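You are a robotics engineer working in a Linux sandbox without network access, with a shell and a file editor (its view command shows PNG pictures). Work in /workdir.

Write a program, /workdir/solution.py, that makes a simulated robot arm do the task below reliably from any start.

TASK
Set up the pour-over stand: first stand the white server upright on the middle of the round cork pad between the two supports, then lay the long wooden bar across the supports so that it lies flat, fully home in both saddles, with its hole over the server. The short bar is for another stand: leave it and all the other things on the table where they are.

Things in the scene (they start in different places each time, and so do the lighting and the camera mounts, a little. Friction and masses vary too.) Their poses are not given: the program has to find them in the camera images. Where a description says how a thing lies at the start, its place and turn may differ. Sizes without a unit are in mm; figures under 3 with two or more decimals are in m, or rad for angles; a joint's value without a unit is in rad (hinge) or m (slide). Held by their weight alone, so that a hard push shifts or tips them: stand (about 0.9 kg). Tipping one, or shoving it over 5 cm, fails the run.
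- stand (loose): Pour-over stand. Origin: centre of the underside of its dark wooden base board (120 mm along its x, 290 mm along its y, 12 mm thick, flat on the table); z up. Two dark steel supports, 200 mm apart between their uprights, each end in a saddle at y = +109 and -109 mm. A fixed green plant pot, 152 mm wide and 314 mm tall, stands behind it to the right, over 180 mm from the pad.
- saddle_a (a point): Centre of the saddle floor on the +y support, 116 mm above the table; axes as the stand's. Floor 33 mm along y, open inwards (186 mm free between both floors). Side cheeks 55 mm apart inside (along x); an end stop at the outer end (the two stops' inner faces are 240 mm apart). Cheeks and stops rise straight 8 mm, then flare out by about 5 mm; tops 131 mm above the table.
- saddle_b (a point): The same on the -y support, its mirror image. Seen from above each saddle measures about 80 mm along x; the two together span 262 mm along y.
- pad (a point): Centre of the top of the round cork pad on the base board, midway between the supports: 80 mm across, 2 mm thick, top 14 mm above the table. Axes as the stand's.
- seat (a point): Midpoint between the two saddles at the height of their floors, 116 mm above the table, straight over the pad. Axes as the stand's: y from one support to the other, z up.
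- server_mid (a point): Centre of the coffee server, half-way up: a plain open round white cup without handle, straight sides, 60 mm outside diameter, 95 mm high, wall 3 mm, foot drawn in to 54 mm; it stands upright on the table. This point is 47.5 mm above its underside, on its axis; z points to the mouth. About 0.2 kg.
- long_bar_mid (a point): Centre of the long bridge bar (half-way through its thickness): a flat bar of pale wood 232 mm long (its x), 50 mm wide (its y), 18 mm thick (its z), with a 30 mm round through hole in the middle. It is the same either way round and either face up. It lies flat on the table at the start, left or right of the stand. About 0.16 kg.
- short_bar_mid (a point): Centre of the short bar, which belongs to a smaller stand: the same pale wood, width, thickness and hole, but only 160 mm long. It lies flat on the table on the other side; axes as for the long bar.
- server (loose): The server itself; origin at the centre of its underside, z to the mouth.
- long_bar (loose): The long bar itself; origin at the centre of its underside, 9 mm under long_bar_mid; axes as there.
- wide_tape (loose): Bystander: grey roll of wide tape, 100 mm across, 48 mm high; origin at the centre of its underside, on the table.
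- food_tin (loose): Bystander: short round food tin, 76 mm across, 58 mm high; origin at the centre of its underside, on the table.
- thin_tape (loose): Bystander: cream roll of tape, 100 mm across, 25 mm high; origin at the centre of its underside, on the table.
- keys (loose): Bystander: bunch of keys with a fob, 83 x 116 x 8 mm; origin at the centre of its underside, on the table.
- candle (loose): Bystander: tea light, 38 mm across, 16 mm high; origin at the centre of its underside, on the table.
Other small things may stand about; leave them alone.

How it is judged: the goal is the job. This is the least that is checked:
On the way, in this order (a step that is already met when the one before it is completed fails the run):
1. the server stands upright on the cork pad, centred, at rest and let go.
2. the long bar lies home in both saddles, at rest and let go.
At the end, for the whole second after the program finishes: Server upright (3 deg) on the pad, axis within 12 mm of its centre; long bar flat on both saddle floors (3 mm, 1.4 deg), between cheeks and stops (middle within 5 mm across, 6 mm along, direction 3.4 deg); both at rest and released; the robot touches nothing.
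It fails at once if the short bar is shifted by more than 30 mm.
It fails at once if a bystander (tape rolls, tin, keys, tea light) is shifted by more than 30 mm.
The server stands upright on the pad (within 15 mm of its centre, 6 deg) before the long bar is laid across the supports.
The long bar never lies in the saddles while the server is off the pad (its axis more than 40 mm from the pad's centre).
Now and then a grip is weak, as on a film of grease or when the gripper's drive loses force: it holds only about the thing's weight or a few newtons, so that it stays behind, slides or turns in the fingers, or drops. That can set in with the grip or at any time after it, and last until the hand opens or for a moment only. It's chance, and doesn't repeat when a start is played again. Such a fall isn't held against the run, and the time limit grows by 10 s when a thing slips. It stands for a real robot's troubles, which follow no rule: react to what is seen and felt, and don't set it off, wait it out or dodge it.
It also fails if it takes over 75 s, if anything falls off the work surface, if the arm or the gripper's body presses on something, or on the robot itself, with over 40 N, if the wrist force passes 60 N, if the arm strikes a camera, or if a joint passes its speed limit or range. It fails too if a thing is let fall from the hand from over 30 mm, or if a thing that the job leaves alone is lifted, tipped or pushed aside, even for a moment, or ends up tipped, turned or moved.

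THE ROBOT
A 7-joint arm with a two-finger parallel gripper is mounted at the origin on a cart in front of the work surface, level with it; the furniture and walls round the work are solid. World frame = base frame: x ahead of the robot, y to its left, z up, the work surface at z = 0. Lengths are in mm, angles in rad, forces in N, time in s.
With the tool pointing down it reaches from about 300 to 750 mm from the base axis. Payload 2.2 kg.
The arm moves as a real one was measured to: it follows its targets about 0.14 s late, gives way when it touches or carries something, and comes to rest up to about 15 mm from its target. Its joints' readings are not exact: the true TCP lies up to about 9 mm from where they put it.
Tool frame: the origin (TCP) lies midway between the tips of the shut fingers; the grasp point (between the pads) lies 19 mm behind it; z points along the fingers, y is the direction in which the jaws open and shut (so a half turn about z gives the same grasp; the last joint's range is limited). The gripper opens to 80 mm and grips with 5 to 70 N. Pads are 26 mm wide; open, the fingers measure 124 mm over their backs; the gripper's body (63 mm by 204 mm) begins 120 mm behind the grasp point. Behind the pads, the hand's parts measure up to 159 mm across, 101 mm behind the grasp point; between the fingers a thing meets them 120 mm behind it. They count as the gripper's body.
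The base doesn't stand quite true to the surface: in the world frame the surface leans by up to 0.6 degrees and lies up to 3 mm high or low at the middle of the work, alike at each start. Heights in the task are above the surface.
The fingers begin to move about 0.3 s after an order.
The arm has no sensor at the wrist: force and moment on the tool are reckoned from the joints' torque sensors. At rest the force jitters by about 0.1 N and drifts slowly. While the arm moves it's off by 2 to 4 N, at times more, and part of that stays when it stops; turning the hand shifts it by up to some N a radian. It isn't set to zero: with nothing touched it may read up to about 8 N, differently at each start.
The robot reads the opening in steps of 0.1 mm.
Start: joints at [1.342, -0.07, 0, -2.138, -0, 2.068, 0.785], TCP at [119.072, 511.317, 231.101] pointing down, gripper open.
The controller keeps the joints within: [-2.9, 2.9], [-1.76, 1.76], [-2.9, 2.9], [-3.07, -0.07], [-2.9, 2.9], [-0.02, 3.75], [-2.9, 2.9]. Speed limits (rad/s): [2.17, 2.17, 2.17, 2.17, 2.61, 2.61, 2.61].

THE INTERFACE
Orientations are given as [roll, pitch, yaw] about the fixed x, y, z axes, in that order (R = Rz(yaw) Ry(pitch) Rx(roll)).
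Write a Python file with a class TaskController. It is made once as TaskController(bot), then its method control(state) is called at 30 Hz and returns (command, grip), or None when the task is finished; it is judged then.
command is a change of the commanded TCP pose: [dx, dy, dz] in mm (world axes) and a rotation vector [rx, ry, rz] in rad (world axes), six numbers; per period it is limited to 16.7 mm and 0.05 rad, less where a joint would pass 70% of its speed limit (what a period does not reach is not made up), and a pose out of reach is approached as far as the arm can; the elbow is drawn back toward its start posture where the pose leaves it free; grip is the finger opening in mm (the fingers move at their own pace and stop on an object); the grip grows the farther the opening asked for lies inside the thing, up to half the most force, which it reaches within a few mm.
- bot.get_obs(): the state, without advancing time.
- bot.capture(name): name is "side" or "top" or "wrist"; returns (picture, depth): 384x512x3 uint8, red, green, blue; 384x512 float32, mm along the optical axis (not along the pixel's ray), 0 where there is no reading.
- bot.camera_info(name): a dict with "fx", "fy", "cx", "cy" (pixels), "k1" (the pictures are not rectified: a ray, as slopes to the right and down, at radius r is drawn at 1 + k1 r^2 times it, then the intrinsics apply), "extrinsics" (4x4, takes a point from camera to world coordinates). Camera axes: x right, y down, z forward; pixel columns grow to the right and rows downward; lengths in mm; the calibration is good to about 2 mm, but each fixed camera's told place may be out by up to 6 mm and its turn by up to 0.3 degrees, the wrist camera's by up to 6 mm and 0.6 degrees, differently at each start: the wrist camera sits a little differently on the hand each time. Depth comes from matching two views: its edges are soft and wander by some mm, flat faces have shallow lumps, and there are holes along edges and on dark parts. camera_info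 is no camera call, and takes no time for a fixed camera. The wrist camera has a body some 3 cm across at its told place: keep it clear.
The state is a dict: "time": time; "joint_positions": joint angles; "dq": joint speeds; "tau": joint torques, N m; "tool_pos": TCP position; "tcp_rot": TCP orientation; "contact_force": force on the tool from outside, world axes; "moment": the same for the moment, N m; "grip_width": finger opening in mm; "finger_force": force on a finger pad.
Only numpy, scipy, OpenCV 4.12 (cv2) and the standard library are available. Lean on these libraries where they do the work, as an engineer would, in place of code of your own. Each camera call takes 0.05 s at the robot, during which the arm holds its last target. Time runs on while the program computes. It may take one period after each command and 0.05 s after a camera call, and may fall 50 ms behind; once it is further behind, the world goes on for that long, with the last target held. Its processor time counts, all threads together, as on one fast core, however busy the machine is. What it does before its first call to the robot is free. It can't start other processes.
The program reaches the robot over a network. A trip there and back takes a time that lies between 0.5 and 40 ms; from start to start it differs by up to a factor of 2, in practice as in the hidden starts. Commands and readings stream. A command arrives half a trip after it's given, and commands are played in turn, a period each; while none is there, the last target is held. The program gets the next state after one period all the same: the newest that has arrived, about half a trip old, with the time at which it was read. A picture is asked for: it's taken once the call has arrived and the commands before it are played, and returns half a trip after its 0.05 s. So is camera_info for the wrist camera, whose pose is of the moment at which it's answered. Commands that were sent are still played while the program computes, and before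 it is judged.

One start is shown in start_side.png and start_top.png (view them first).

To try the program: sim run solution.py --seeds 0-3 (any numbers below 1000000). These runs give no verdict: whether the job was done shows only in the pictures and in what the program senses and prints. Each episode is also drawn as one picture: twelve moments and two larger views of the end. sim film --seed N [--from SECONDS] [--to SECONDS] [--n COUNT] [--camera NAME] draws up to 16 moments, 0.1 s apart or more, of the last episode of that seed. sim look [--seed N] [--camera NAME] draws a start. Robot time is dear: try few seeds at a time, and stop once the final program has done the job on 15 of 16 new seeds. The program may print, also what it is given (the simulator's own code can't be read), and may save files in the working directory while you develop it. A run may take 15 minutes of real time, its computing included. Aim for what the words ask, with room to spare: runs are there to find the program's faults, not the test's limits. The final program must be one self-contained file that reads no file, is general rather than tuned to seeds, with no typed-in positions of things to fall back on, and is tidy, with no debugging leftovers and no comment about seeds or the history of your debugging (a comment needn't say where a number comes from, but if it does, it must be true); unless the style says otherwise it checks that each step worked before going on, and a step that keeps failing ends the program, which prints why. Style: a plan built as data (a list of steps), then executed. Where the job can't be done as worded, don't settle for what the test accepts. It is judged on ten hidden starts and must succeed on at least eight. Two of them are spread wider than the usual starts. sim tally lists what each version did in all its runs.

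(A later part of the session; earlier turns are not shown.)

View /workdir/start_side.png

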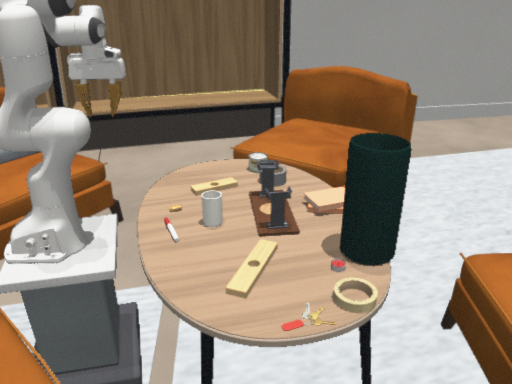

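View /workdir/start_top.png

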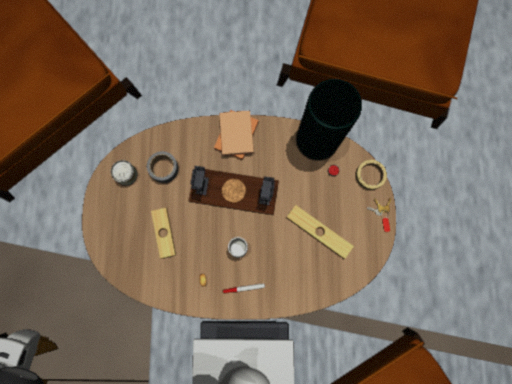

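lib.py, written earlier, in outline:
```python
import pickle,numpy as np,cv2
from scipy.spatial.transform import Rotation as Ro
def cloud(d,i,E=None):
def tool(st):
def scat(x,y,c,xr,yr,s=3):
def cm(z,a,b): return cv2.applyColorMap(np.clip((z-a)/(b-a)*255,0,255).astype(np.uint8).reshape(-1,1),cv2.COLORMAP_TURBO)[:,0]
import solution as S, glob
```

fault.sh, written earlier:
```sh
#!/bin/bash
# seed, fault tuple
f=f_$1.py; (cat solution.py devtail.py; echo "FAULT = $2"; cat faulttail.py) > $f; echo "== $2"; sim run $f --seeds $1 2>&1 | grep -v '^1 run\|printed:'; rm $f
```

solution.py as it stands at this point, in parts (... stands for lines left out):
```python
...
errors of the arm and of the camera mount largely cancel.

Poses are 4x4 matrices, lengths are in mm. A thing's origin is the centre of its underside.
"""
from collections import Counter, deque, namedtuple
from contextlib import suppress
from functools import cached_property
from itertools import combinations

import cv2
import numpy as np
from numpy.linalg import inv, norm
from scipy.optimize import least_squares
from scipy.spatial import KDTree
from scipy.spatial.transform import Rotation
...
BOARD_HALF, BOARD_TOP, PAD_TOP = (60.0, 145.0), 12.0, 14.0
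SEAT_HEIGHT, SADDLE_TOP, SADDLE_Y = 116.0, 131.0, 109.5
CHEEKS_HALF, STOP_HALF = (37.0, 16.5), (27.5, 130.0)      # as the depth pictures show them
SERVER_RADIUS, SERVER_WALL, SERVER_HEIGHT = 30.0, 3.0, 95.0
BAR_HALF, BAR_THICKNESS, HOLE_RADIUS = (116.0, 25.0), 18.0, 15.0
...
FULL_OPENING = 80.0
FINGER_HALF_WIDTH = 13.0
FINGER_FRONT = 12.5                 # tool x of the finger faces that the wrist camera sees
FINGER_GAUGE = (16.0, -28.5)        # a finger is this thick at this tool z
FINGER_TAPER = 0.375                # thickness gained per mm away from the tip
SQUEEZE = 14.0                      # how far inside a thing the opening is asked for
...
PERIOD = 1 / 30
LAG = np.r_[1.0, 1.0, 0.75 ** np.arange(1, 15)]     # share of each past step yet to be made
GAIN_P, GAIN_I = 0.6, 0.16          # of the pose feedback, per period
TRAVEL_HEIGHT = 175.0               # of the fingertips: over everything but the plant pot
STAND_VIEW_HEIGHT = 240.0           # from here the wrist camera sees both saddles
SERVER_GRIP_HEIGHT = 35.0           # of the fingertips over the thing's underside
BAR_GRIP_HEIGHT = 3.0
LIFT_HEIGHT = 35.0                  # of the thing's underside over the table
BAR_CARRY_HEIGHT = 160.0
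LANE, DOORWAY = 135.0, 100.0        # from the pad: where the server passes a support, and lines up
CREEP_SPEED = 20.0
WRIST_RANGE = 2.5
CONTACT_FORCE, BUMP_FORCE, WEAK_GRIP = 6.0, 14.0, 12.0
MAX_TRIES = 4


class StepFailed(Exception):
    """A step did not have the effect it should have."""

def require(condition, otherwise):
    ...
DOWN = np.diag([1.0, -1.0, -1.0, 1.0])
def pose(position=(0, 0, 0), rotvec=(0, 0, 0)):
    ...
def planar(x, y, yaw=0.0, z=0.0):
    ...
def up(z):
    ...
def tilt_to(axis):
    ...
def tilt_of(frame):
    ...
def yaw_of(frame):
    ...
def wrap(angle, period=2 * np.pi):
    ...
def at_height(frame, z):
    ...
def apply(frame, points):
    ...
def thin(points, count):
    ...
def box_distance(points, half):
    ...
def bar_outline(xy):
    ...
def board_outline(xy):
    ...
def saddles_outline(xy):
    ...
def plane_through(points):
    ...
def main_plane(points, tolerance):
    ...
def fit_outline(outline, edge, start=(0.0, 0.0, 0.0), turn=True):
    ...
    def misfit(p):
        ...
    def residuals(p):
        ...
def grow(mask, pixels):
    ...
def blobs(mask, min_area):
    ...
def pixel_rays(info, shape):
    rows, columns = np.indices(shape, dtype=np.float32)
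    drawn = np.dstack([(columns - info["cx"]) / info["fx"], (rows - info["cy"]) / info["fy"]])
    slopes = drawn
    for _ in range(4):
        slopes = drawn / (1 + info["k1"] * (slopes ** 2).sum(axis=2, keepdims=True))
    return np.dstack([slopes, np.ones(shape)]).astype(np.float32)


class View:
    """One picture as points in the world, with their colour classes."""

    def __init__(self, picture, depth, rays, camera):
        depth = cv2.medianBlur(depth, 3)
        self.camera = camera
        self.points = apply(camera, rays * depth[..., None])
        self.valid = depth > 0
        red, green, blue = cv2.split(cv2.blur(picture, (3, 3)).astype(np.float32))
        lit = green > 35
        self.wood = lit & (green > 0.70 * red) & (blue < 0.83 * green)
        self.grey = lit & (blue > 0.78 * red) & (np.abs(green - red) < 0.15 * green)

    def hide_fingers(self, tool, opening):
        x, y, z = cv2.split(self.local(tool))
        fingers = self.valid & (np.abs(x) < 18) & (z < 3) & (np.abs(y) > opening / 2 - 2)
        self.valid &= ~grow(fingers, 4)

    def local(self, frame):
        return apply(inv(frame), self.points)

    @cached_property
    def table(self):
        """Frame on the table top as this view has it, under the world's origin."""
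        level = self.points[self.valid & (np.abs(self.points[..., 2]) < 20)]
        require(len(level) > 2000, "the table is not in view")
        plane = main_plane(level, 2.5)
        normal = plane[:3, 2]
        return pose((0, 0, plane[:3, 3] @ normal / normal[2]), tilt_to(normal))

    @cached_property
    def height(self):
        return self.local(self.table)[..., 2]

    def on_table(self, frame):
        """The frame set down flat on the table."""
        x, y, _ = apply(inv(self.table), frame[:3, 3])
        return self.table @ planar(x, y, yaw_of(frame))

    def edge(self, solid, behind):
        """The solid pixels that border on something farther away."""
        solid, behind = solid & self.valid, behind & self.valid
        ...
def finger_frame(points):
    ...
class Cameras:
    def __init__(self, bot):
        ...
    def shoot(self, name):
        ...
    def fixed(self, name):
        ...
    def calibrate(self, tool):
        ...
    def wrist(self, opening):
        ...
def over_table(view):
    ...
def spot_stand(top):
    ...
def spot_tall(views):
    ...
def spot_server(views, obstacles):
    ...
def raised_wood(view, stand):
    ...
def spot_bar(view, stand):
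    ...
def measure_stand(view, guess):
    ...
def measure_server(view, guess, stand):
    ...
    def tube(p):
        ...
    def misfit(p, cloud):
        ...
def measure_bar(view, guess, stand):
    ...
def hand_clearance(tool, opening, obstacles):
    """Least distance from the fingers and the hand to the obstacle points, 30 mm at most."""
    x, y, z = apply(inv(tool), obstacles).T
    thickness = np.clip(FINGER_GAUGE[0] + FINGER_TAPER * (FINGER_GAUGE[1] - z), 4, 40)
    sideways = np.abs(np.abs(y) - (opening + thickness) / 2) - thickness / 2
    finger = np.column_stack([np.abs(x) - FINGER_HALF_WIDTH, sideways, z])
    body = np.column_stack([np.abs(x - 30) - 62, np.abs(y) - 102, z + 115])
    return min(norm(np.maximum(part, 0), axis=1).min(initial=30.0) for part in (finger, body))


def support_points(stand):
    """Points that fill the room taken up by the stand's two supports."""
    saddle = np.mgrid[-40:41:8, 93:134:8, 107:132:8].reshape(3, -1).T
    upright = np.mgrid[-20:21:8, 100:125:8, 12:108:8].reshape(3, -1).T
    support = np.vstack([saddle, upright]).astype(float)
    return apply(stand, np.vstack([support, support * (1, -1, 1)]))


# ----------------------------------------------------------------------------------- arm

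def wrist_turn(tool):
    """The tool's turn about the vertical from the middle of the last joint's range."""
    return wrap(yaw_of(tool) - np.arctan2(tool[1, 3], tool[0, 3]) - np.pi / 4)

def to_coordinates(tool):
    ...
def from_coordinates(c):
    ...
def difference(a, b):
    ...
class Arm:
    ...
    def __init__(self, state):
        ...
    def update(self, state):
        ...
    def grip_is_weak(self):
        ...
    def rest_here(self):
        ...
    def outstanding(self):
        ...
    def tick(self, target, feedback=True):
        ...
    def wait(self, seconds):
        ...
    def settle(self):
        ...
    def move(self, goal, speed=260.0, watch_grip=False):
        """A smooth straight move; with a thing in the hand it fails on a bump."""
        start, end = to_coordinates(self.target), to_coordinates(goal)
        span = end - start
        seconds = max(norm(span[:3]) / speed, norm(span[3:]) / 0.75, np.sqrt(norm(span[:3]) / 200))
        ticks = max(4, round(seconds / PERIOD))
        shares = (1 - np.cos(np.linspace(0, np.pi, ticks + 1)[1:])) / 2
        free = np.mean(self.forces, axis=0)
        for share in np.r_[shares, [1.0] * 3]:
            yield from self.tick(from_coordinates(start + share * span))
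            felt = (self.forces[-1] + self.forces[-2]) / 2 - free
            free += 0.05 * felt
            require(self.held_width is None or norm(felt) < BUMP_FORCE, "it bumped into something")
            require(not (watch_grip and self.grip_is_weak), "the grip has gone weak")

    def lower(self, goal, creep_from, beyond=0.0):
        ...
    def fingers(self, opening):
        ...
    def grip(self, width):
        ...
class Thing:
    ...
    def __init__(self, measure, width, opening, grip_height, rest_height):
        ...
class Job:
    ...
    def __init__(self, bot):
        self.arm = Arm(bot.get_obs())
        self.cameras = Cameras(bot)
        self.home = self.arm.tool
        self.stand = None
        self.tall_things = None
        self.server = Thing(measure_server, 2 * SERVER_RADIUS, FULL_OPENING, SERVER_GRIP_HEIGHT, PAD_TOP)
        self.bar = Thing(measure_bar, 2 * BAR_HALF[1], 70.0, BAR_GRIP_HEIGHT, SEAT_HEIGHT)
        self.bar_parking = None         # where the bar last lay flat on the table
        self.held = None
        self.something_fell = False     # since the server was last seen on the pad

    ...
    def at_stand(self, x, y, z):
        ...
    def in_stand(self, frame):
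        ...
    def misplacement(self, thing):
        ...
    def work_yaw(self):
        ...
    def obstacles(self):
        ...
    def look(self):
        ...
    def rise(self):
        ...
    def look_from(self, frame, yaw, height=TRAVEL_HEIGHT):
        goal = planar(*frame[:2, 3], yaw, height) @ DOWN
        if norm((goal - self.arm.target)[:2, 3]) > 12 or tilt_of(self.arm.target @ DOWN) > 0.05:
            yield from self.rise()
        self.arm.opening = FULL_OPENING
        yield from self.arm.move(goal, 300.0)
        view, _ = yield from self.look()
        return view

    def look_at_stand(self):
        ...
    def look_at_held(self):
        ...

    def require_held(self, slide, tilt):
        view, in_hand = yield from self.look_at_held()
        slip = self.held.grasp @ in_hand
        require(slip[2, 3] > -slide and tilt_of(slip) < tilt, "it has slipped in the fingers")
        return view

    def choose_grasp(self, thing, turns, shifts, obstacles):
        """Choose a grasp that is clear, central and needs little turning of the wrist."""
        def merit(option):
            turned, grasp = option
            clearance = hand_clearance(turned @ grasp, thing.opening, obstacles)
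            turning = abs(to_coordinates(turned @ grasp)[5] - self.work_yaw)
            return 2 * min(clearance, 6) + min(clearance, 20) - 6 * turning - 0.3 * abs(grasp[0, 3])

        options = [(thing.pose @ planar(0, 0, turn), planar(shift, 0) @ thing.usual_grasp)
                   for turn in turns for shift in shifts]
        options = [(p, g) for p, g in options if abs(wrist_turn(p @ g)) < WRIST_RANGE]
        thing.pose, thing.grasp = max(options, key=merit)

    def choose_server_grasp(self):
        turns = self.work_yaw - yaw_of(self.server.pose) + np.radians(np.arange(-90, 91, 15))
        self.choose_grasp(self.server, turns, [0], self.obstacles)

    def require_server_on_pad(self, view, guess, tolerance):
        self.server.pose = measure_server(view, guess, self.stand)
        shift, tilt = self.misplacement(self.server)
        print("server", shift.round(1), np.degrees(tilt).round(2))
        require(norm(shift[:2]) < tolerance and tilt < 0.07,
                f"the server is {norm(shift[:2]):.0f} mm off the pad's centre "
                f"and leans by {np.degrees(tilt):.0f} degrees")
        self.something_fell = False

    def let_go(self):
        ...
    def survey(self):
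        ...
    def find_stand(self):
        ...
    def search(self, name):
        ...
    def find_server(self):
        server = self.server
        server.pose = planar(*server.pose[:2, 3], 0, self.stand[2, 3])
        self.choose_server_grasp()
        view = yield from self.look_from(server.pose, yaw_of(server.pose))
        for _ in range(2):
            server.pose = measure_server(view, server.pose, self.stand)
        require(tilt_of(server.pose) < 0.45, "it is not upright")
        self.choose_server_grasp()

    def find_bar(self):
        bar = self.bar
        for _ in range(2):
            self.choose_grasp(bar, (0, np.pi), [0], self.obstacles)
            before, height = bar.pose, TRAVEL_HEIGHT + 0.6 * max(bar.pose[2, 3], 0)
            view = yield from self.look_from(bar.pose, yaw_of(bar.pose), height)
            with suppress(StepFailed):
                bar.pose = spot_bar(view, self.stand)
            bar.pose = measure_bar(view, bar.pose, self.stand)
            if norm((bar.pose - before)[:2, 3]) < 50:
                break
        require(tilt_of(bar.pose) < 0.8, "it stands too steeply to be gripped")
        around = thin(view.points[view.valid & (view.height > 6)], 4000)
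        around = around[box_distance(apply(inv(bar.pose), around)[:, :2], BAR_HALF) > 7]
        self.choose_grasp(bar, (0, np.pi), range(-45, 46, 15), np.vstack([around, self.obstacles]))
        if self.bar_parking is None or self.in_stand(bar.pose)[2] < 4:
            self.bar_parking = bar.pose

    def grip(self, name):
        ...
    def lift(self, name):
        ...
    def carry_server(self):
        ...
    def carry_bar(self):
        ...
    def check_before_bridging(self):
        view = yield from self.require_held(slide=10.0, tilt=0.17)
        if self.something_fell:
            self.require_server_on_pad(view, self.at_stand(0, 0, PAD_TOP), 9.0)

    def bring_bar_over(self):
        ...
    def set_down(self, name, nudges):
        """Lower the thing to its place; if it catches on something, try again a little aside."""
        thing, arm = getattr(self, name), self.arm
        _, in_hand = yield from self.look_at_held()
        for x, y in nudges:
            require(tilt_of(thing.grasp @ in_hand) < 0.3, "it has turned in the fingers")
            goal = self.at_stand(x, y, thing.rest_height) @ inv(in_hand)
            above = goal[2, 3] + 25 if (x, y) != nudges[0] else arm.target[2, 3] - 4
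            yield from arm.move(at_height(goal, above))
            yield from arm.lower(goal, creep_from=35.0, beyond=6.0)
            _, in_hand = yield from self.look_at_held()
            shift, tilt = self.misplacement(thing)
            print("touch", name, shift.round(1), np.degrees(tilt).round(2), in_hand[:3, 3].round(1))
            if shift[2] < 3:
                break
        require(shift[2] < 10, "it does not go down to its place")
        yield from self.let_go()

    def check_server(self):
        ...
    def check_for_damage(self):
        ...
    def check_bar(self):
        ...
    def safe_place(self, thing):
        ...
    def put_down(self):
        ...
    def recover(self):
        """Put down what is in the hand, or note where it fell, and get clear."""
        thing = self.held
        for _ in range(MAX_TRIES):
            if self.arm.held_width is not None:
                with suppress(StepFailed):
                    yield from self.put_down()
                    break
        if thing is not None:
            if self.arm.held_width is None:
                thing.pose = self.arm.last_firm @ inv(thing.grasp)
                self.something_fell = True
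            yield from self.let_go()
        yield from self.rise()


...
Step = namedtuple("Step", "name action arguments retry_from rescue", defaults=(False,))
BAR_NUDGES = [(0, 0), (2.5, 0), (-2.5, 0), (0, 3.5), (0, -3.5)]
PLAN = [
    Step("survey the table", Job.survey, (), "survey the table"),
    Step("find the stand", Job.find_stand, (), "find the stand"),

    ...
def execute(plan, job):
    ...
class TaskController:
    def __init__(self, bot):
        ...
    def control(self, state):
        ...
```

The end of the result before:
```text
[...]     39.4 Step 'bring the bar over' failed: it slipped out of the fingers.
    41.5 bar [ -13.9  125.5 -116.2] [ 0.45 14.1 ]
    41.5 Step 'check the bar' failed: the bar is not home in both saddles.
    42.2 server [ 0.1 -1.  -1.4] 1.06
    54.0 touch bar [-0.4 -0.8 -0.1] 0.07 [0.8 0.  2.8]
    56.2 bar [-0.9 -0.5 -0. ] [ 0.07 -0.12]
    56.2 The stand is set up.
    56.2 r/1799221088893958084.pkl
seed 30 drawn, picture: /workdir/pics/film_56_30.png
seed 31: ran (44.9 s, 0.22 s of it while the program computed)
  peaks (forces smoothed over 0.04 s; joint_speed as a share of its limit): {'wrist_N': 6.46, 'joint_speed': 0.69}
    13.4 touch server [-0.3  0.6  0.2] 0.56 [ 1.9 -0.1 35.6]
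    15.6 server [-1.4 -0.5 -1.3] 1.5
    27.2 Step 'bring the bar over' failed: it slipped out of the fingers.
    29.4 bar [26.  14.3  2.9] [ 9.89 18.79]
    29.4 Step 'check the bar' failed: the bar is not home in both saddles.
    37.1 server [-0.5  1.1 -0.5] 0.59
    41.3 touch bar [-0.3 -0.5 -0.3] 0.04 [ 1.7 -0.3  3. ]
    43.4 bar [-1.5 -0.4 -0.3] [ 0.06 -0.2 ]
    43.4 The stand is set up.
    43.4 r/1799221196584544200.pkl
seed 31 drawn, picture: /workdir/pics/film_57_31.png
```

```bash
cd /workdir; lean(){ (cat solution.py devtail.py; echo "LEAN=$2"; cat leantail.py) > dev.py; sim run dev.py --seeds $1 | grep -v '^1 run\|printed:'; }
lean 32 "(-105,112,-1.57)"; lean 35 "(0,-160,0)"
(cat solution.py devtail.py; cat <<'E'
_n=[]
def _chk(job):
    if not _n:
        _n.append(1); raise StepFailed('injected')
    yield from Job.check_before_bridging(job)
k=[p.name for p in PLAN].index('check before bridging'); PLAN[k]=PLAN[k]._replace(action=_chk)
E
) > dev.py; sim run dev.py --seeds 20
```

```text
seed 32: ran (50.35 s, 0.47 s of it while the program computed)
  peaks (forces smoothed over 0.04 s; joint_speed as a share of its limit): {'wrist_N': 4.54, 'joint_speed': 0.52}
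    13.4 touch server [ 0.1  0.6 -0.6] 0.06 [ 0.3 -0.2 35.7]
    15.5 server [-0.4  1.2 -1.6] 1.13
    28.9 Step 'bring the bar over' failed: it slipped out of the fingers.
    32.2 bar [ 107.4  159.9 -109.7] [ 3.09 80.17]
    32.2 Step 'check the bar' failed: the bar is not home in both saddles.
    32.8 server [-1.3 -0.3 -1.6] 0.48
    46.8 touch bar [ 0.3 -0.5 -1. ] 0.09 [ 2.7 -0.1  3.5]
    48.9 bar [-0.5 -1.2 -0.6] [ 0.09 -0.06]
    48.9 The stand is set up.
    48.9 r/1799221284787020027.pkl
seed 32 drawn, picture: /workdir/pics/film_58_32.png
seed 35: stopped at 32.02 s: the force at the wrist passed 60 N (32.02 s, 0.07 s of it while the program computed)
  peaks (forces smoothed over 0.04 s; joint_speed as a share of its limit): {'wrist_N': 60.28, 'joint_speed': 0.61}
    13.8 touch server [-0.9 -0.6  0. ] 0.32 [ 1.1 -0.5 35.3]
    16.0 server [-1.6 -0.5 -1.4] 0.92
    28.0 Step 'bring the bar over' failed: it slipped out of the fingers.
    30.1 bar [-257.8   -0.7 -110.2] [3.73 2.54]
    30.1 Step 'check the bar' failed: the bar is not home in both saddles.
    30.8 server [-2.6 -0.6 -1.6] 0.76
seed 35 drawn, picture: /workdir/pics/film_59_35.png
seed 20: ran (50.12 s, 0.35 s of it while the program computed)
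  peaks (forces smoothed over 0.04 s; joint_speed as a share of its limit): {'wrist_N': 6.43, 'joint_speed': 0.54}
  printed:
    13.0 touch server [-0.2 -0.2 -0.1] 0.07 [ 0.9 -0.4 35.7]
    15.2 server [-1.3 -0.8 -1.3] 1.26
    24.0 Step 'check before bridging' failed: injected.
    33.0 server [-2.3 -1.2 -1.6] 0.96
    46.5 touch bar [ 0.2 -1.3 -0.1] 0.13 [ 2.7 -0.4  3.2]
    48.6 bar [-2.4 -1.7 -0.2] [ 0.07 -0.11]
    48.6 The stand is set up.
    48.6 r/1799221444854434836.pkl
seed 20 drawn, picture: /workdir/pics/film_60_20.png
1 run
```

View /workdir/pics/film_59_35.png

```bash
cd /workdir; python3 - <<'E'
from lib import *
for f in sorted(glob.glob('r/*.pkl'))[-32::2]:
    V=views(f)[:3];g=S.spot_stand(V[1]);t=S.spot_tall(V[1:3]);c=cv2.minEnclosingCircle(t[:,:2].astype(np.float32));print(np.percentile(t,(1,99),axis=0).ravel(),len(t),g[:2,3],np.linalg.norm(t[:,:2]-g[:2,3],axis=1).min().round())
E
```

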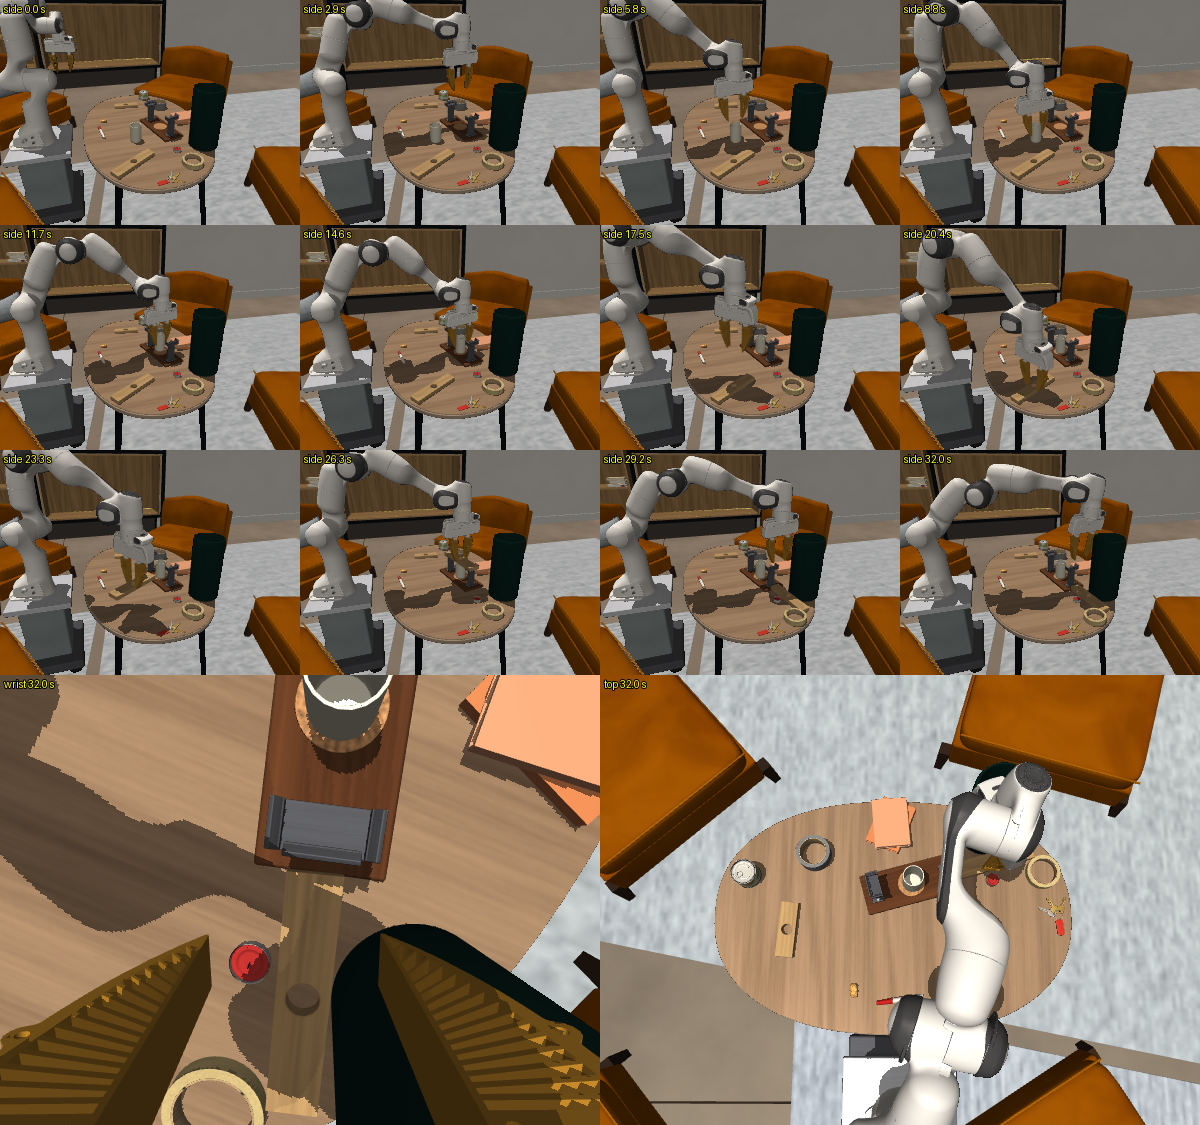

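```text
[ 739.53 -326.17  148.11  862.16 -178.46  304.56] 2615 [611.41  80.5 ] 289.0
[ 741.19 -321.27  150.29  871.74 -175.15  307.7 ] 2384 [623.34  78.45] 250.0
[ 737.12 -322.91  150.46  865.97 -175.06  307.5 ] 2516 [642.36  56.82] 234.0
[ 732.1  -325.73  146.58  879.5  -175.35  306.25] 2460 [633.95  -8.64] 187.0
[ 730.8  -327.61  149.7   860.34 -175.12  313.43] 2400 [544.22 -44.06] 256.0
[ 738.19 -323.24  146.92  864.92 -170.87  303.18] 2290 [600.03 118.03] 342.0
[ 735.19 -319.84  144.68  865.67 -172.91  303.68] 2380 [661.83  72.52] 215.0
[ 733.23 -328.89  146.54  866.31 -172.15  304.69] 2454 [574.68 -95.61] 197.0
[ 738.38 -327.15  146.14  870.26 -166.53  307.06] 2387 [614.47 -77.75] 185.0
[ 734.62 -328.45  145.77  869.87 -171.53  306.38] 2399 [663.32 125.42] 297.0
[ 734.98 -327.62  149.21  871.48 -178.13  306.08] 2685 [617.7  -71.36] 181.0
[ 729.01 -326.89  146.4   862.7  -169.72  304.47] 2314 [633.14  -7.2 ] 196.0
[ 736.53 -325.53  148.24  866.87 -164.74  304.65] 2577 [632.35 144.32] 343.0
[ 734.79 -329.13  148.12  854.64 -176.53  309.21] 2344 [605.94  34.82] 248.0
[ 736.14 -324.8   147.36  856.84 -174.57  305.99] 2419 [600.06 -87.28] 187.0
[ 737.5  -327.51  149.2   864.84 -162.69  309.64] 2460 [571.9   74.83] 314.0
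```

```bash
cd /workdir; python3 - <<'E'
from lib import *
for f in ['r/1799220322729047100.pkl','r/1799220911769161934.pkl']:
    V=views(f);s=S.spot_stand(V[1])
    for v in V[3:]:
        if 14<v.st['time']<41:
            try:
                if v.tool[2,3]>225: s=S.measure_stand(v,s)
                print('%.1f'%v.st['time'],(S.inv(s)@S.measure_server(v,s@S.up(14),s))[:3,3],(S.inv(s)@v.tool)[:3,3])
            except S.StepFailed as e: pass
    print()
mx=[]
for f in sorted(glob.glob('r/*.pkl'))[3:]:
    log=pickle.load(open(f,'rb'))[0];F=np.array([l[0]['contact_force'] for l in log]);z=np.array([l[0]['tool_pos'][2] for l in log]);free=F[0].copy();m=0
    for k in range(1,len(F)):
        felt=(F[k]+F[k-1])/2-free;free+=.05*felt
        if z[k]>150:m=max(m,np.linalg.norm(felt))
    mx.append(m)
print(np.array(mx))
E
```

```text
14.5 [ 0.33 -3.38 12.63] [ -0.31  -2.2  229.67]
23.9 [-0.83 -2.24 13.19] [-132.36  -25.79  160.62]
26.9 [-0.21 -3.46 12.63] [ -1.7   -3.23 230.52]
28.1 [-1.27 -2.59 13.07] [-99.14  -3.14 177.87]
32.4 [ 8.79 -0.92 13.23] [-85.94   1.8   42.15]
34.4 [ 8.75 -3.42 12.98] [-144.36  -18.92  168.4 ]
34.6 [ 8.74 -2.98 13.14] [-144.36  -18.92  168.39]

15.3 [ 1.45 -1.99 12.38] [ -0.86  -1.6  230.39]
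24.6 [ 0.43 -1.31 13.52] [-132.81  -26.02  160.37]
27.6 [ 0.9  -1.95 12.69] [ -1.71  -3.41 230.46]
28.2 [ 0.8  -1.92 12.36] [ -0.42  -2.58 232.23]
29.5 [-0.31 -1.7  13.13] [-98.75  -3.41 179.33]
34.2 [10.95  0.36 13.4 ] [-88.23  -0.06  47.94]
36.2 [10.76 -1.58 13.06] [-143.8   -18.92  169.09]
37.6 [12.21 -0.24 15.44] [  2.7    0.49 164.48]
40.4 [ 9.98 -0.61 16.45] [  0.97  -3.54 121.13]

[3.21 4.93 3.44 3.42 4.75 3.65 3.4  4.08 3.86 3.23 3.63 4.58 3.97 4.   3.57 4.31 5.93 3.33 4.33 5.05 3.76 3.79 3.74 3.04 4.41 3.95 4.88 3.46 3.97 4.41 4.27]
```

```bash
cd /workdir; python3 - <<'E'
s=open('solution.py').read()
def rep(a,b):
    global s
    assert s.count(a)==1,a
    s=s.replace(a,b)
rep('''    body = np.column_stack([np.abs(x - 30) - 62, np.abs(y) - 102, z + 115])
    return min(norm(np.maximum(part, 0), axis=1).min(initial=30.0) for part in (finger, body))
''','''    parts = [finger] + [np.column_stack([np.abs(x - middle) - half_x, np.abs(y) - half_y, z + back])
                        for middle, half_x, half_y, back in HAND_BOXES]
    return min(norm(np.maximum(part, 0), axis=1).min(initial=30.0) for part in parts)
''')
rep('''SQUEEZE =''','''HAND_BOXES = [(0, 32, 80, 120),     # finger mounts, body and camera, in the tool frame:
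              (0, 32, 102, 139),    # middle along x, half sizes along x and y,
              (55, 40, 25, 165)]    # and how far behind the tips each begins
SQUEEZE =''')
rep('''    return apply(stand, np.vstack([support, support * (1, -1, 1)]))
''','''    return apply(stand, np.vstack([support, support * (1, -1, 1)]))


def server_points(server):
    """Points on the server's wall."""
    angle, z = np.mgrid[0:2 * np.pi:32j, 0:SERVER_HEIGHT:12j].reshape(2, -1)
    wall = np.column_stack([SERVER_RADIUS * np.cos(angle), SERVER_RADIUS * np.sin(angle), z])
    return apply(server, wall)
''')
a=s.index("    def choose_grasp");b=s.index("    def require_server_on_pad")
s=s[:a]+'''    def choose_grasp(self, thing, turns, shifts, solid, seen=()):
        """Choose a grasp that is clear, central and needs little turning of the wrist.

        The hand must keep off the solid points, and is better off each set of seen points.
        """
        options = []
        for turn, shift in product(turns, shifts):
            turned, grasp = thing.pose @ planar(0, 0, turn), planar(shift, 0) @ thing.usual_grasp
            tool = turned @ grasp
            gaps = [hand_clearance(tool, thing.opening, points) for points in (solid, *seen)]
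            if gaps[0] > 2 and abs(wrist_turn(tool)) < WRIST_RANGE:
                merit = sum(2 * min(gap, 6) + min(gap, 15) for gap in gaps)
                cost = 6 * abs(to_coordinates(tool)[5] - self.work_yaw) + 0.3 * abs(shift)
                options.append((merit - cost, turned, grasp))
        require(options, "there is no room for the hand to grip it")
        _, thing.pose, thing.grasp = max(options, key=lambda option: option[0])

    def choose_server_grasp(self, solid):
        turns = self.work_yaw - yaw_of(self.server.pose) + np.radians(np.arange(-90, 91, 15))
        self.choose_grasp(self.server, turns, [0], solid)

'''+s[b:]
rep("from itertools import combinations","from itertools import combinations, product")
rep('''        self.choose_server_grasp()
        view =''','''        self.choose_server_grasp(self.tall_things)
        view =''')
rep('''        self.choose_server_grasp()

''','''        self.choose_server_grasp(self.obstacles)

''')
rep('''            self.choose_grasp(bar, (0, np.pi), [0], self.obstacles)''','''            self.choose_grasp(bar, (0, np.pi), [0], self.tall_things)''')
a=s.index("        around = thin(view.points");b=s.index("        if self.bar_parking is None")
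s=s[:a]+'''        beside = view.smooth & (box_distance(view.local(bar.pose)[..., :2], BAR_HALF) > 6)
        seen = [thin(view.points[beside & (view.height > level)], 3000) for level in (6, 17)]
        solid = np.vstack([self.obstacles, server_points(self.server.pose)])
        self.choose_grasp(bar, (0, np.pi), range(-50, 51, 10), solid, seen)
'''+s[b:]
rep('''        self.camera = camera
''','''        self.camera, self.depth = camera, depth
''')
rep('''    def on_table(self, frame):''','''    @cached_property
    def smooth(self):
        """The pixels off the steps in depth, where points float between near and far."""
        steps = cv2.morphologyEx(self.depth, cv2.MORPH_GRADIENT, np.ones((3, 3), np.uint8))
        return self.valid & (steps < 8)

    def on_table(self, frame):''')
rep('''        if norm((goal - self.arm.target)[:2, 3]) > 12''','''        require(hand_clearance(goal, FULL_OPENING, self.tall_things) > 15, "the pot is in the way")
        if norm((goal - self.arm.target)[:2, 3]) > 12''')
rep('''            require(self.held_width is None or norm(felt) < BUMP_FORCE, "it bumped into something")
''','''            if norm(felt) > BUMP_FORCE:
                for _ in range(3):
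                    yield -self.outstanding / 3, self.opening
                self.rest_here()
                raise StepFailed("the hand bumped into something")
''')
rep("A smooth straight move; with a thing in the hand it fails on a bump.","A smooth straight move, which stops and fails on a bump.")
rep("6.0, 14.0, 12.0","6.0, 13.0, 12.0")
rep("        self.something_fell = False     # since the server was last seen on the pad\n","        self.had_mishap = False\n")
rep("        self.something_fell = False\n","")
rep("        if self.something_fell:","        if self.had_mishap:")
rep("                self.something_fell = True\n","")
rep('''        thing = self.held
        for _ in range(MAX_TRIES):''','''        thing, self.had_mishap = self.held, True
        for _ in range(MAX_TRIES):''')
rep('''            yield from self.let_go()
        yield from self.rise()''','''            yield from self.let_go()
        with suppress(StepFailed):
            yield from self.rise()''')
open('solution.py','w').write(s)
E
./fault.sh 20 "('bring the bar over',.02,.4,10)"; lean(){ (cat solution.py devtail.py; echo "LEAN=$2"; cat leantail.py) > dev.py; sim run dev.py --seeds $1 | grep -v '^1 run\|printed:'; }; lean 36 "(-62,112,-1.57)"; sed -n '/^class Job/,$p' solution.py
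```

```text
== ('bring the bar over',.02,.4,10)
seed 20: ran (44.23 s, 0.42 s of it while the program computed)
  peaks (forces smoothed over 0.04 s; joint_speed as a share of its limit): {'wrist_N': 5.67, 'joint_speed': 0.53}
    12.8 touch server [-0.6 -0.1 -0.1] 0.09 [ 1.2 -0.3 35.6]
    15.0 server [-1.8 -0.6 -1.2] 1.15
    24.4 INJECT
    25.2 Step 'bring the bar over' failed: it slipped out of the fingers.
    27.2 bar [   1.7  109.6 -116.2] [ 0.19 -2.33]
    27.2 Step 'check the bar' failed: the bar is not home in both saddles.
    27.9 server [-2.1 -0.6 -1.7] 1.03
    35.8 server [-1.   0.8 -1. ] 0.47
    40.1 touch bar [-0.3 -0.4 -0.9] 0.02 [42.8 -0.4  3.8]
    42.8 bar [-1.4 -1.2 -0.2] [ 0.05 -0.12]
    42.8 The stand is set up.
    42.8 r/1799221600282216107.pkl
seed 20 drawn, picture: /workdir/pics/film_61_20.png
seed 36: ran (52.35 s, 0.38 s of it while the program computed)
  peaks (forces smoothed over 0.04 s; joint_speed as a share of its limit): {'wrist_N': 5.97, 'joint_speed': 0.62}
    14.2 touch server [-0.5  0.7  0.6] 0.32 [ 0.5  0.3 35.5]
    16.4 server [ 0.3  0.7 -1.4] 0.93
    30.2 Step 'bring the bar over' failed: it slipped out of the fingers.
    33.5 bar [ 108.1  160.2 -109.6] [  3.12 -89.68]
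    33.5 Step 'check the bar' failed: the bar is not home in both saddles.
    34.1 server [ 1.1  0.6 -1.2] 1.37
    44.5 server [ 1.3  1.1 -0.1] 0.5
    48.7 touch bar [-0.1 -1.3 -0.1] 0.15 [-2.6 -0.   2.5]
    50.9 bar [-0.6 -1.8 -0.1] [ 0.17 -0.03]
    50.9 The stand is set up.
    50.9 r/1799221682245404481.pkl
seed 36 drawn, picture: /workdir/pics/film_62_36.png
class Job:
    """The steps of the plan. Each is a generator that raises StepFailed if it did not work."""

    def __init__(self, bot):
        self.arm = Arm(bot.get_obs())
        self.cameras = Cameras(bot)
        self.home = self.arm.tool
        self.stand = None
        self.tall_things = None
        self.server = Thing(measure_server, 2 * SERVER_RADIUS, FULL_OPENING, SERVER_GRIP_HEIGHT, PAD_TOP)
        self.bar = Thing(measure_bar, 2 * BAR_HALF[1], 70.0, BAR_GRIP_HEIGHT, SEAT_HEIGHT)
        self.bar_parking = None         # where the bar last lay flat on the table
        self.held = None
        self.had_mishap = False

    # Places.

    def at_stand(self, x, y, z):
        """A thing's pose in the stand's coordinates, turned so that the jaws lie across the stand."""
        return self.stand @ planar(x, y, np.pi / 2, z)

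    def in_stand(self, frame):
        return apply(inv(self.stand), frame[:3, 3])

    def misplacement(self, thing):
        """The thing's shift from its place on the stand, and its tilt."""
        offset = inv(self.at_stand(0, 0, thing.rest_height)) @ thing.pose
        return offset[:3, 3], tilt_of(offset)

    @property
    def work_yaw(self):
        return yaw_of(self.at_stand(0, 0, 0))

    @property
    def obstacles(self):
        return np.vstack([support_points(self.stand), self.tall_things])

    # Helpers.

    def look(self):
        yield from self.arm.settle()
        return self.cameras.wrist(self.arm.width)

    def rise(self):
        """Back out along the fingers."""
        target = self.arm.target
        if target[2, 3] < TRAVEL_HEIGHT - 15:
            yield from self.arm.move(target @ up((TRAVEL_HEIGHT - target[2, 3]) / target[2, 2]), 200.0)

    def look_from(self, frame, yaw, height=TRAVEL_HEIGHT):
        goal = planar(*frame[:2, 3], yaw, height) @ DOWN
        require(hand_clearance(goal, FULL_OPENING, self.tall_things) > 15, "the pot is in the way")
        if norm((goal - self.arm.target)[:2, 3]) > 12 or tilt_of(self.arm.target @ DOWN) > 0.05:
            yield from self.rise()
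        self.arm.opening = FULL_OPENING
        yield from self.arm.move(goal, 300.0)
        view, _ = yield from self.look()
        return view

    def look_at_stand(self):
        view = yield from self.look_from(self.stand, self.work_yaw, STAND_VIEW_HEIGHT)
        self.stand = measure_stand(view, self.stand)
        return view

    def look_at_held(self):
        """Measure the thing in the hand; returns the view and the thing's pose in the tool frame."""
        view, tool = yield from self.look()
        self.held.pose = self.held.measure(view, tool @ inv(self.held.grasp), self.stand)
        return view, inv(tool) @ self.held.pose

    def require_held(self, slide, tilt):
        view, in_hand = yield from self.look_at_held()
        slip = self.held.grasp @ in_hand
        require(slip[2, 3] > -slide and tilt_of(slip) < tilt, "it has slipped in the fingers")
        return view

    def choose_grasp(self, thing, turns, shifts, solid, seen=()):
        """Choose a grasp that is clear, central and needs little turning of the wrist.

        The hand must keep off the solid points, and is better off each set of seen points.
        """
        options = []
        for turn, shift in product(turns, shifts):
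            turned, grasp = thing.pose @ planar(0, 0, turn), planar(shift, 0) @ thing.usual_grasp
            tool = turned @ grasp
            gaps = [hand_clearance(tool, thing.opening, points) for points in (solid, *seen)]
            if gaps[0] > 2 and abs(wrist_turn(tool)) < WRIST_RANGE:
                merit = sum(2 * min(gap, 6) + min(gap, 15) for gap in gaps)
                cost = 6 * abs(to_coordinates(tool)[5] - self.work_yaw) + 0.3 * abs(shift)
                options.append((merit - cost, turned, grasp))
        require(options, "there is no room for the hand to grip it")
        _, thing.pose, thing.grasp = max(options, key=lambda option: option[0])

    def choose_server_grasp(self, solid):
        turns = self.work_yaw - yaw_of(self.server.pose) + np.radians(np.arange(-90, 91, 15))
        self.choose_grasp(self.server, turns, [0], solid)

    def require_server_on_pad(self, view, guess, tolerance):
        self.server.pose = measure_server(view, guess, self.stand)
        shift, tilt = self.misplacement(self.server)
        print("server", shift.round(1), np.degrees(tilt).round(2))
        require(norm(shift[:2]) < tolerance and tilt < 0.07,
                f"the server is {norm(shift[:2]):.0f} mm off the pad's centre "
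                f"and leans by {np.degrees(tilt):.0f} degrees")

    def let_go(self):
        thing, self.held = self.held, None
        yield from self.arm.fingers(thing.opening)

    # Steps.

    def survey(self):
        self.cameras.calibrate(self.arm.tool)
        top, side = self.cameras.fixed("top"), self.cameras.fixed("side")
        self.stand = spot_stand(top)
        self.tall_things = spot_tall((top, side))
        self.server.pose = spot_server((top, side), self.obstacles)
        self.bar.pose = spot_bar(top, self.stand)
        yield from self.arm.wait(PERIOD)

    def find_stand(self):
        yield from self.look_at_stand()

    def search(self, name):
        """Get out of the fixed cameras' way and search the whole table."""
        yield from self.arm.move(self.home, 300.0)
        top = self.cameras.fixed("top")
        if name == "bar":
            self.bar.pose = spot_bar(top, self.stand)
        else:
            self.server.pose = spot_server((top, self.cameras.fixed("side")), self.obstacles)

    def find_server(self):
        server = self.server
        server.pose = planar(*server.pose[:2, 3], 0, self.stand[2, 3])
        self.choose_server_grasp(self.tall_things)
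        view = yield from self.look_from(server.pose, yaw_of(server.pose))
        for _ in range(2):
            server.pose = measure_server(view, server.pose, self.stand)
        require(tilt_of(server.pose) < 0.45, "it is not upright")
        self.choose_server_grasp(self.obstacles)

    def find_bar(self):
        bar = self.bar
        for _ in range(2):
            self.choose_grasp(bar, (0, np.pi), [0], self.tall_things)
            before, height = bar.pose, TRAVEL_HEIGHT + 0.6 * max(bar.pose[2, 3], 0)
            view = yield from self.look_from(bar.pose, yaw_of(bar.pose), height)
            with suppress(StepFailed):
                bar.pose = spot_bar(view, self.stand)
            bar.pose = measure_bar(view, bar.pose, self.stand)
            if norm((bar.pose - before)[:2, 3]) < 50:
                break
        require(tilt_of(bar.pose) < 0.8, "it stands too steeply to be gripped")
        beside = view.smooth & (box_distance(view.local(bar.pose)[..., :2], BAR_HALF) > 6)
        seen = [thin(view.points[beside & (view.height > level)], 3000) for level in (6, 17)]
        solid = np.vstack([self.obstacles, server_points(self.server.pose)])
        self.choose_grasp(bar, (0, np.pi), range(-50, 51, 10), solid, seen)
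        if self.bar_parking is None or self.in_stand(bar.pose)[2] < 4:
            self.bar_parking = bar.pose

    def grip(self, name):
        thing, arm = getattr(self, name), self.arm
        grasp = thing.pose @ thing.grasp
        arm.opening = thing.opening
        yield from arm.move(grasp @ up(-75.0), 200.0)
        if (yield from arm.lower(grasp, creep_from=16.0)):
            require((inv(grasp) @ arm.tool)[2, 3] > -11.5, "the fingers ran into something")
            thing.grasp = inv(thing.pose) @ arm.tool
        self.held, thing.picked_from, arm.last_firm = thing, thing.pose, arm.tool
        yield from arm.grip(thing.width)

    def lift(self, name):
        thing = getattr(self, name)
        rise = max(LIFT_HEIGHT - self.in_stand(thing.pose)[2], 18.0)
        yield from self.arm.move(up(rise) @ self.arm.target, 120.0)
        yield from self.require_held(slide=4.0, tilt=0.15)
        require(not self.arm.grip_is_weak, "the grip is weak")

    def carry_server(self):
        """Low over the table to the stand's long side, then in between the supports."""
        x, y, _ = self.in_stand(self.server.pose)
        side = -1 if x < BOARD_HALF[0] else 1
        stops = []
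        if abs(y) > 60 and side * x < LANE - 15:
            stops.append(self.stand @ planar(
                side * LANE, y, yaw_of(self.server.pose) - yaw_of(self.stand), LIFT_HEIGHT))
        if np.hypot(x, y) > BOARD_HALF[0]:
            stops.append(self.at_stand(side * DOORWAY, 0, LIFT_HEIGHT))
        for stop in stops:
            yield from self.arm.move(stop @ self.server.grasp, 105.0, watch_grip=True)
            yield from self.require_held(slide=6.0, tilt=0.12)
        over_pad = self.at_stand(0, 0, LIFT_HEIGHT)
        yield from self.arm.move(over_pad @ self.server.grasp, 105.0, watch_grip=True)

    def carry_bar(self):
        """Up, then to the front of the stand, from where the server is in view."""
        arm, bar = self.arm, self.bar
        droop = BAR_HALF[0] * abs(bar.pose[2, 0])
        height = self.stand[2, 3] + BAR_CARRY_HEIGHT + droop
        yield from arm.move(at_height(arm.target, max(height, arm.target[2, 3])), 170.0)
        yield from arm.move(self.at_stand(-LANE, -20, BAR_CARRY_HEIGHT) @ bar.usual_grasp, 200.0)

    def check_before_bridging(self):
        view = yield from self.require_held(slide=10.0, tilt=0.17)
        if self.had_mishap:
            self.require_server_on_pad(view, self.at_stand(0, 0, PAD_TOP), 9.0)

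    def bring_bar_over(self):
        yield from self.arm.move(self.at_stand(0, 0, BAR_CARRY_HEIGHT) @ self.bar.grasp, 200.0)

    def set_down(self, name, nudges):
        """Lower the thing to its place; if it catches on something, try again a little aside."""
        thing, arm = getattr(self, name), self.arm
        _, in_hand = yield from self.look_at_held()
        for x, y in nudges:
            require(tilt_of(thing.grasp @ in_hand) < 0.3, "it has turned in the fingers")
            goal = self.at_stand(x, y, thing.rest_height) @ inv(in_hand)
            above = goal[2, 3] + 25 if (x, y) != nudges[0] else arm.target[2, 3] - 4
            yield from arm.move(at_height(goal, above))
            yield from arm.lower(goal, creep_from=35.0, beyond=6.0)
            _, in_hand = yield from self.look_at_held()
            shift, tilt = self.misplacement(thing)
            print("touch", name, shift.round(1), np.degrees(tilt).round(2), in_hand[:3, 3].round(1))
            if shift[2] < 3:
                break
        require(shift[2] < 10, "it does not go down to its place")
        yield from self.let_go()

    def check_server(self):
        view = yield from self.look_at_stand()
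        self.require_server_on_pad(view, self.server.pose, 6.0)

    def check_for_damage(self):
        """A falling bar may shift the stand or the server. What it hides is checked later."""
        try:
            view = yield from self.look_at_stand()
        except StepFailed:
            return
        wood = apply(inv(self.stand), view.points[raised_wood(view, self.stand) & (view.height > 30)])
        if np.sum(board_outline(wood[:, :2]) < 10) < 1000:
            self.require_server_on_pad(view, self.at_stand(0, 0, PAD_TOP), 8.0)

    def check_bar(self):
        view = yield from self.look_at_stand()
        self.bar.pose = measure_bar(view, self.bar.pose, self.stand)
        shift, tilt = self.misplacement(self.bar)
        skew = wrap(yaw_of(self.bar.pose) - self.work_yaw, np.pi)
        print("bar", shift.round(1), np.degrees([tilt, skew]).round(2))
        require(np.all(np.abs(shift) < (5.5, 4.5, 2.0)) and tilt < 0.02 and abs(skew) < 0.04,
                "the bar is not home in both saddles")

    # After a failure.

    def safe_place(self, thing):
        """Where the thing in the hand can be put down."""
        here = self.arm.tool @ inv(thing.grasp)
        if norm((here - thing.picked_from)[:2, 3]) < 15:
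            return thing.picked_from
        if thing is self.bar:
            return self.bar_parking
        x, y, _ = self.in_stand(here)
        to_board = board_outline(np.array([x, y]))
        if to_board < 0:
            return self.at_stand(0, 0, PAD_TOP)
        if to_board < SERVER_RADIUS + 5 and abs(y) < 50:
            x = np.sign(x) * DOORWAY
        return self.stand @ planar(x, y, yaw_of(here) - yaw_of(self.stand))

    def put_down(self):
        thing, arm = self.held, self.arm
        place, in_hand = self.safe_place(thing), inv(thing.grasp)
        with suppress(StepFailed):
            _, in_hand = yield from self.look_at_held()
        require(arm.held_width is not None, "it slipped out of the fingers")
        goal = place @ inv(in_hand)
        if norm((goal - arm.target)[:2, 3]) > 15:
            if thing is self.bar:
                yield from arm.move(at_height(arm.target, self.stand[2, 3] + BAR_CARRY_HEIGHT + 25))
            yield from arm.move(at_height(goal, max(arm.target[2, 3], goal[2, 3])), 170.0)
        yield from arm.lower(goal, creep_from=10.0, beyond=2.0)
        thing.pose = place

    def recover(self):
        """Put down what is in the hand, or note where it fell, and get clear."""
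        thing, self.had_mishap = self.held, True
        for _ in range(MAX_TRIES):
            if self.arm.held_width is not None:
                with suppress(StepFailed):
                    yield from self.put_down()
                    break
        if thing is not None:
            if self.arm.held_width is None:
                thing.pose = self.arm.last_firm @ inv(thing.grasp)
            yield from self.let_go()
        with suppress(StepFailed):
            yield from self.rise()


# ---------------------------------------------------------------------------------- plan

# After a failure the plan goes on from the step named in retry_from. A rescue step is
# reached in that way only.
Step = namedtuple("Step", "name action arguments retry_from rescue", defaults=(False,))

BAR_NUDGES = [(0, 0), (2.5, 0), (-2.5, 0), (0, 3.5), (0, -3.5)]

PLAN = [
    Step("survey the table", Job.survey, (), "survey the table"),
    Step("find the stand", Job.find_stand, (), "find the stand"),

    Step("search for the server", Job.search, ("server",), "search for the server", rescue=True),
    Step("find the server", Job.find_server, (), "search for the server"),
    Step("grip the server", Job.grip, ("server",), "find the server"),
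    Step("lift the server", Job.lift, ("server",), "find the server"),
    Step("carry the server", Job.carry_server, (), "find the server"),
    Step("set the server down", Job.set_down, ("server", [(0, 0)]), "find the server"),
    Step("check the server", Job.check_server, (), "find the server"),

    Step("check for damage", Job.check_for_damage, (), "find the server", rescue=True),
    Step("search for the bar", Job.search, ("bar",), "search for the bar", rescue=True),
    Step("find the bar", Job.find_bar, (), "search for the bar"),
    Step("grip the bar", Job.grip, ("bar",), "find the bar"),
    Step("lift the bar", Job.lift, ("bar",), "find the bar"),
    Step("carry the bar", Job.carry_bar, (), "check for damage"),
    Step("check before bridging", Job.check_before_bridging, (), "check the server"),
    Step("bring the bar over", Job.bring_bar_over, (), "check the bar"),
    Step("lay the bar down", Job.set_down, ("bar", BAR_NUDGES), "check the bar"),
    Step("check the bar", Job.check_bar, (), "check for damage"),
]


def execute(plan, job):
    names = [step.name for step in plan]
    failures = Counter()
    index = 0
    while index < len(plan):
        step = plan[index]
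        try:
            yield from step.action(job, *step.arguments)
            index += 1
            while index < len(plan) and plan[index].rescue:
                index += 1
        except StepFailed as why:
            failures[step.name] += 1
            print(f"Step '{step.name}' failed: {why}.")
            yield from job.recover()
            if failures[step.name] >= MAX_TRIES:
                print(f"Giving up: '{step.name}' failed {MAX_TRIES} times.")
                return
            index = names.index(step.retry_from)
    print("The stand is set up.")


class TaskController:
    def __init__(self, bot):
        self.job = Job(bot)
        self.run = execute(PLAN, self.job)

    def control(self, state):
        self.job.arm.update(state)
        return next(self.run, None)
```

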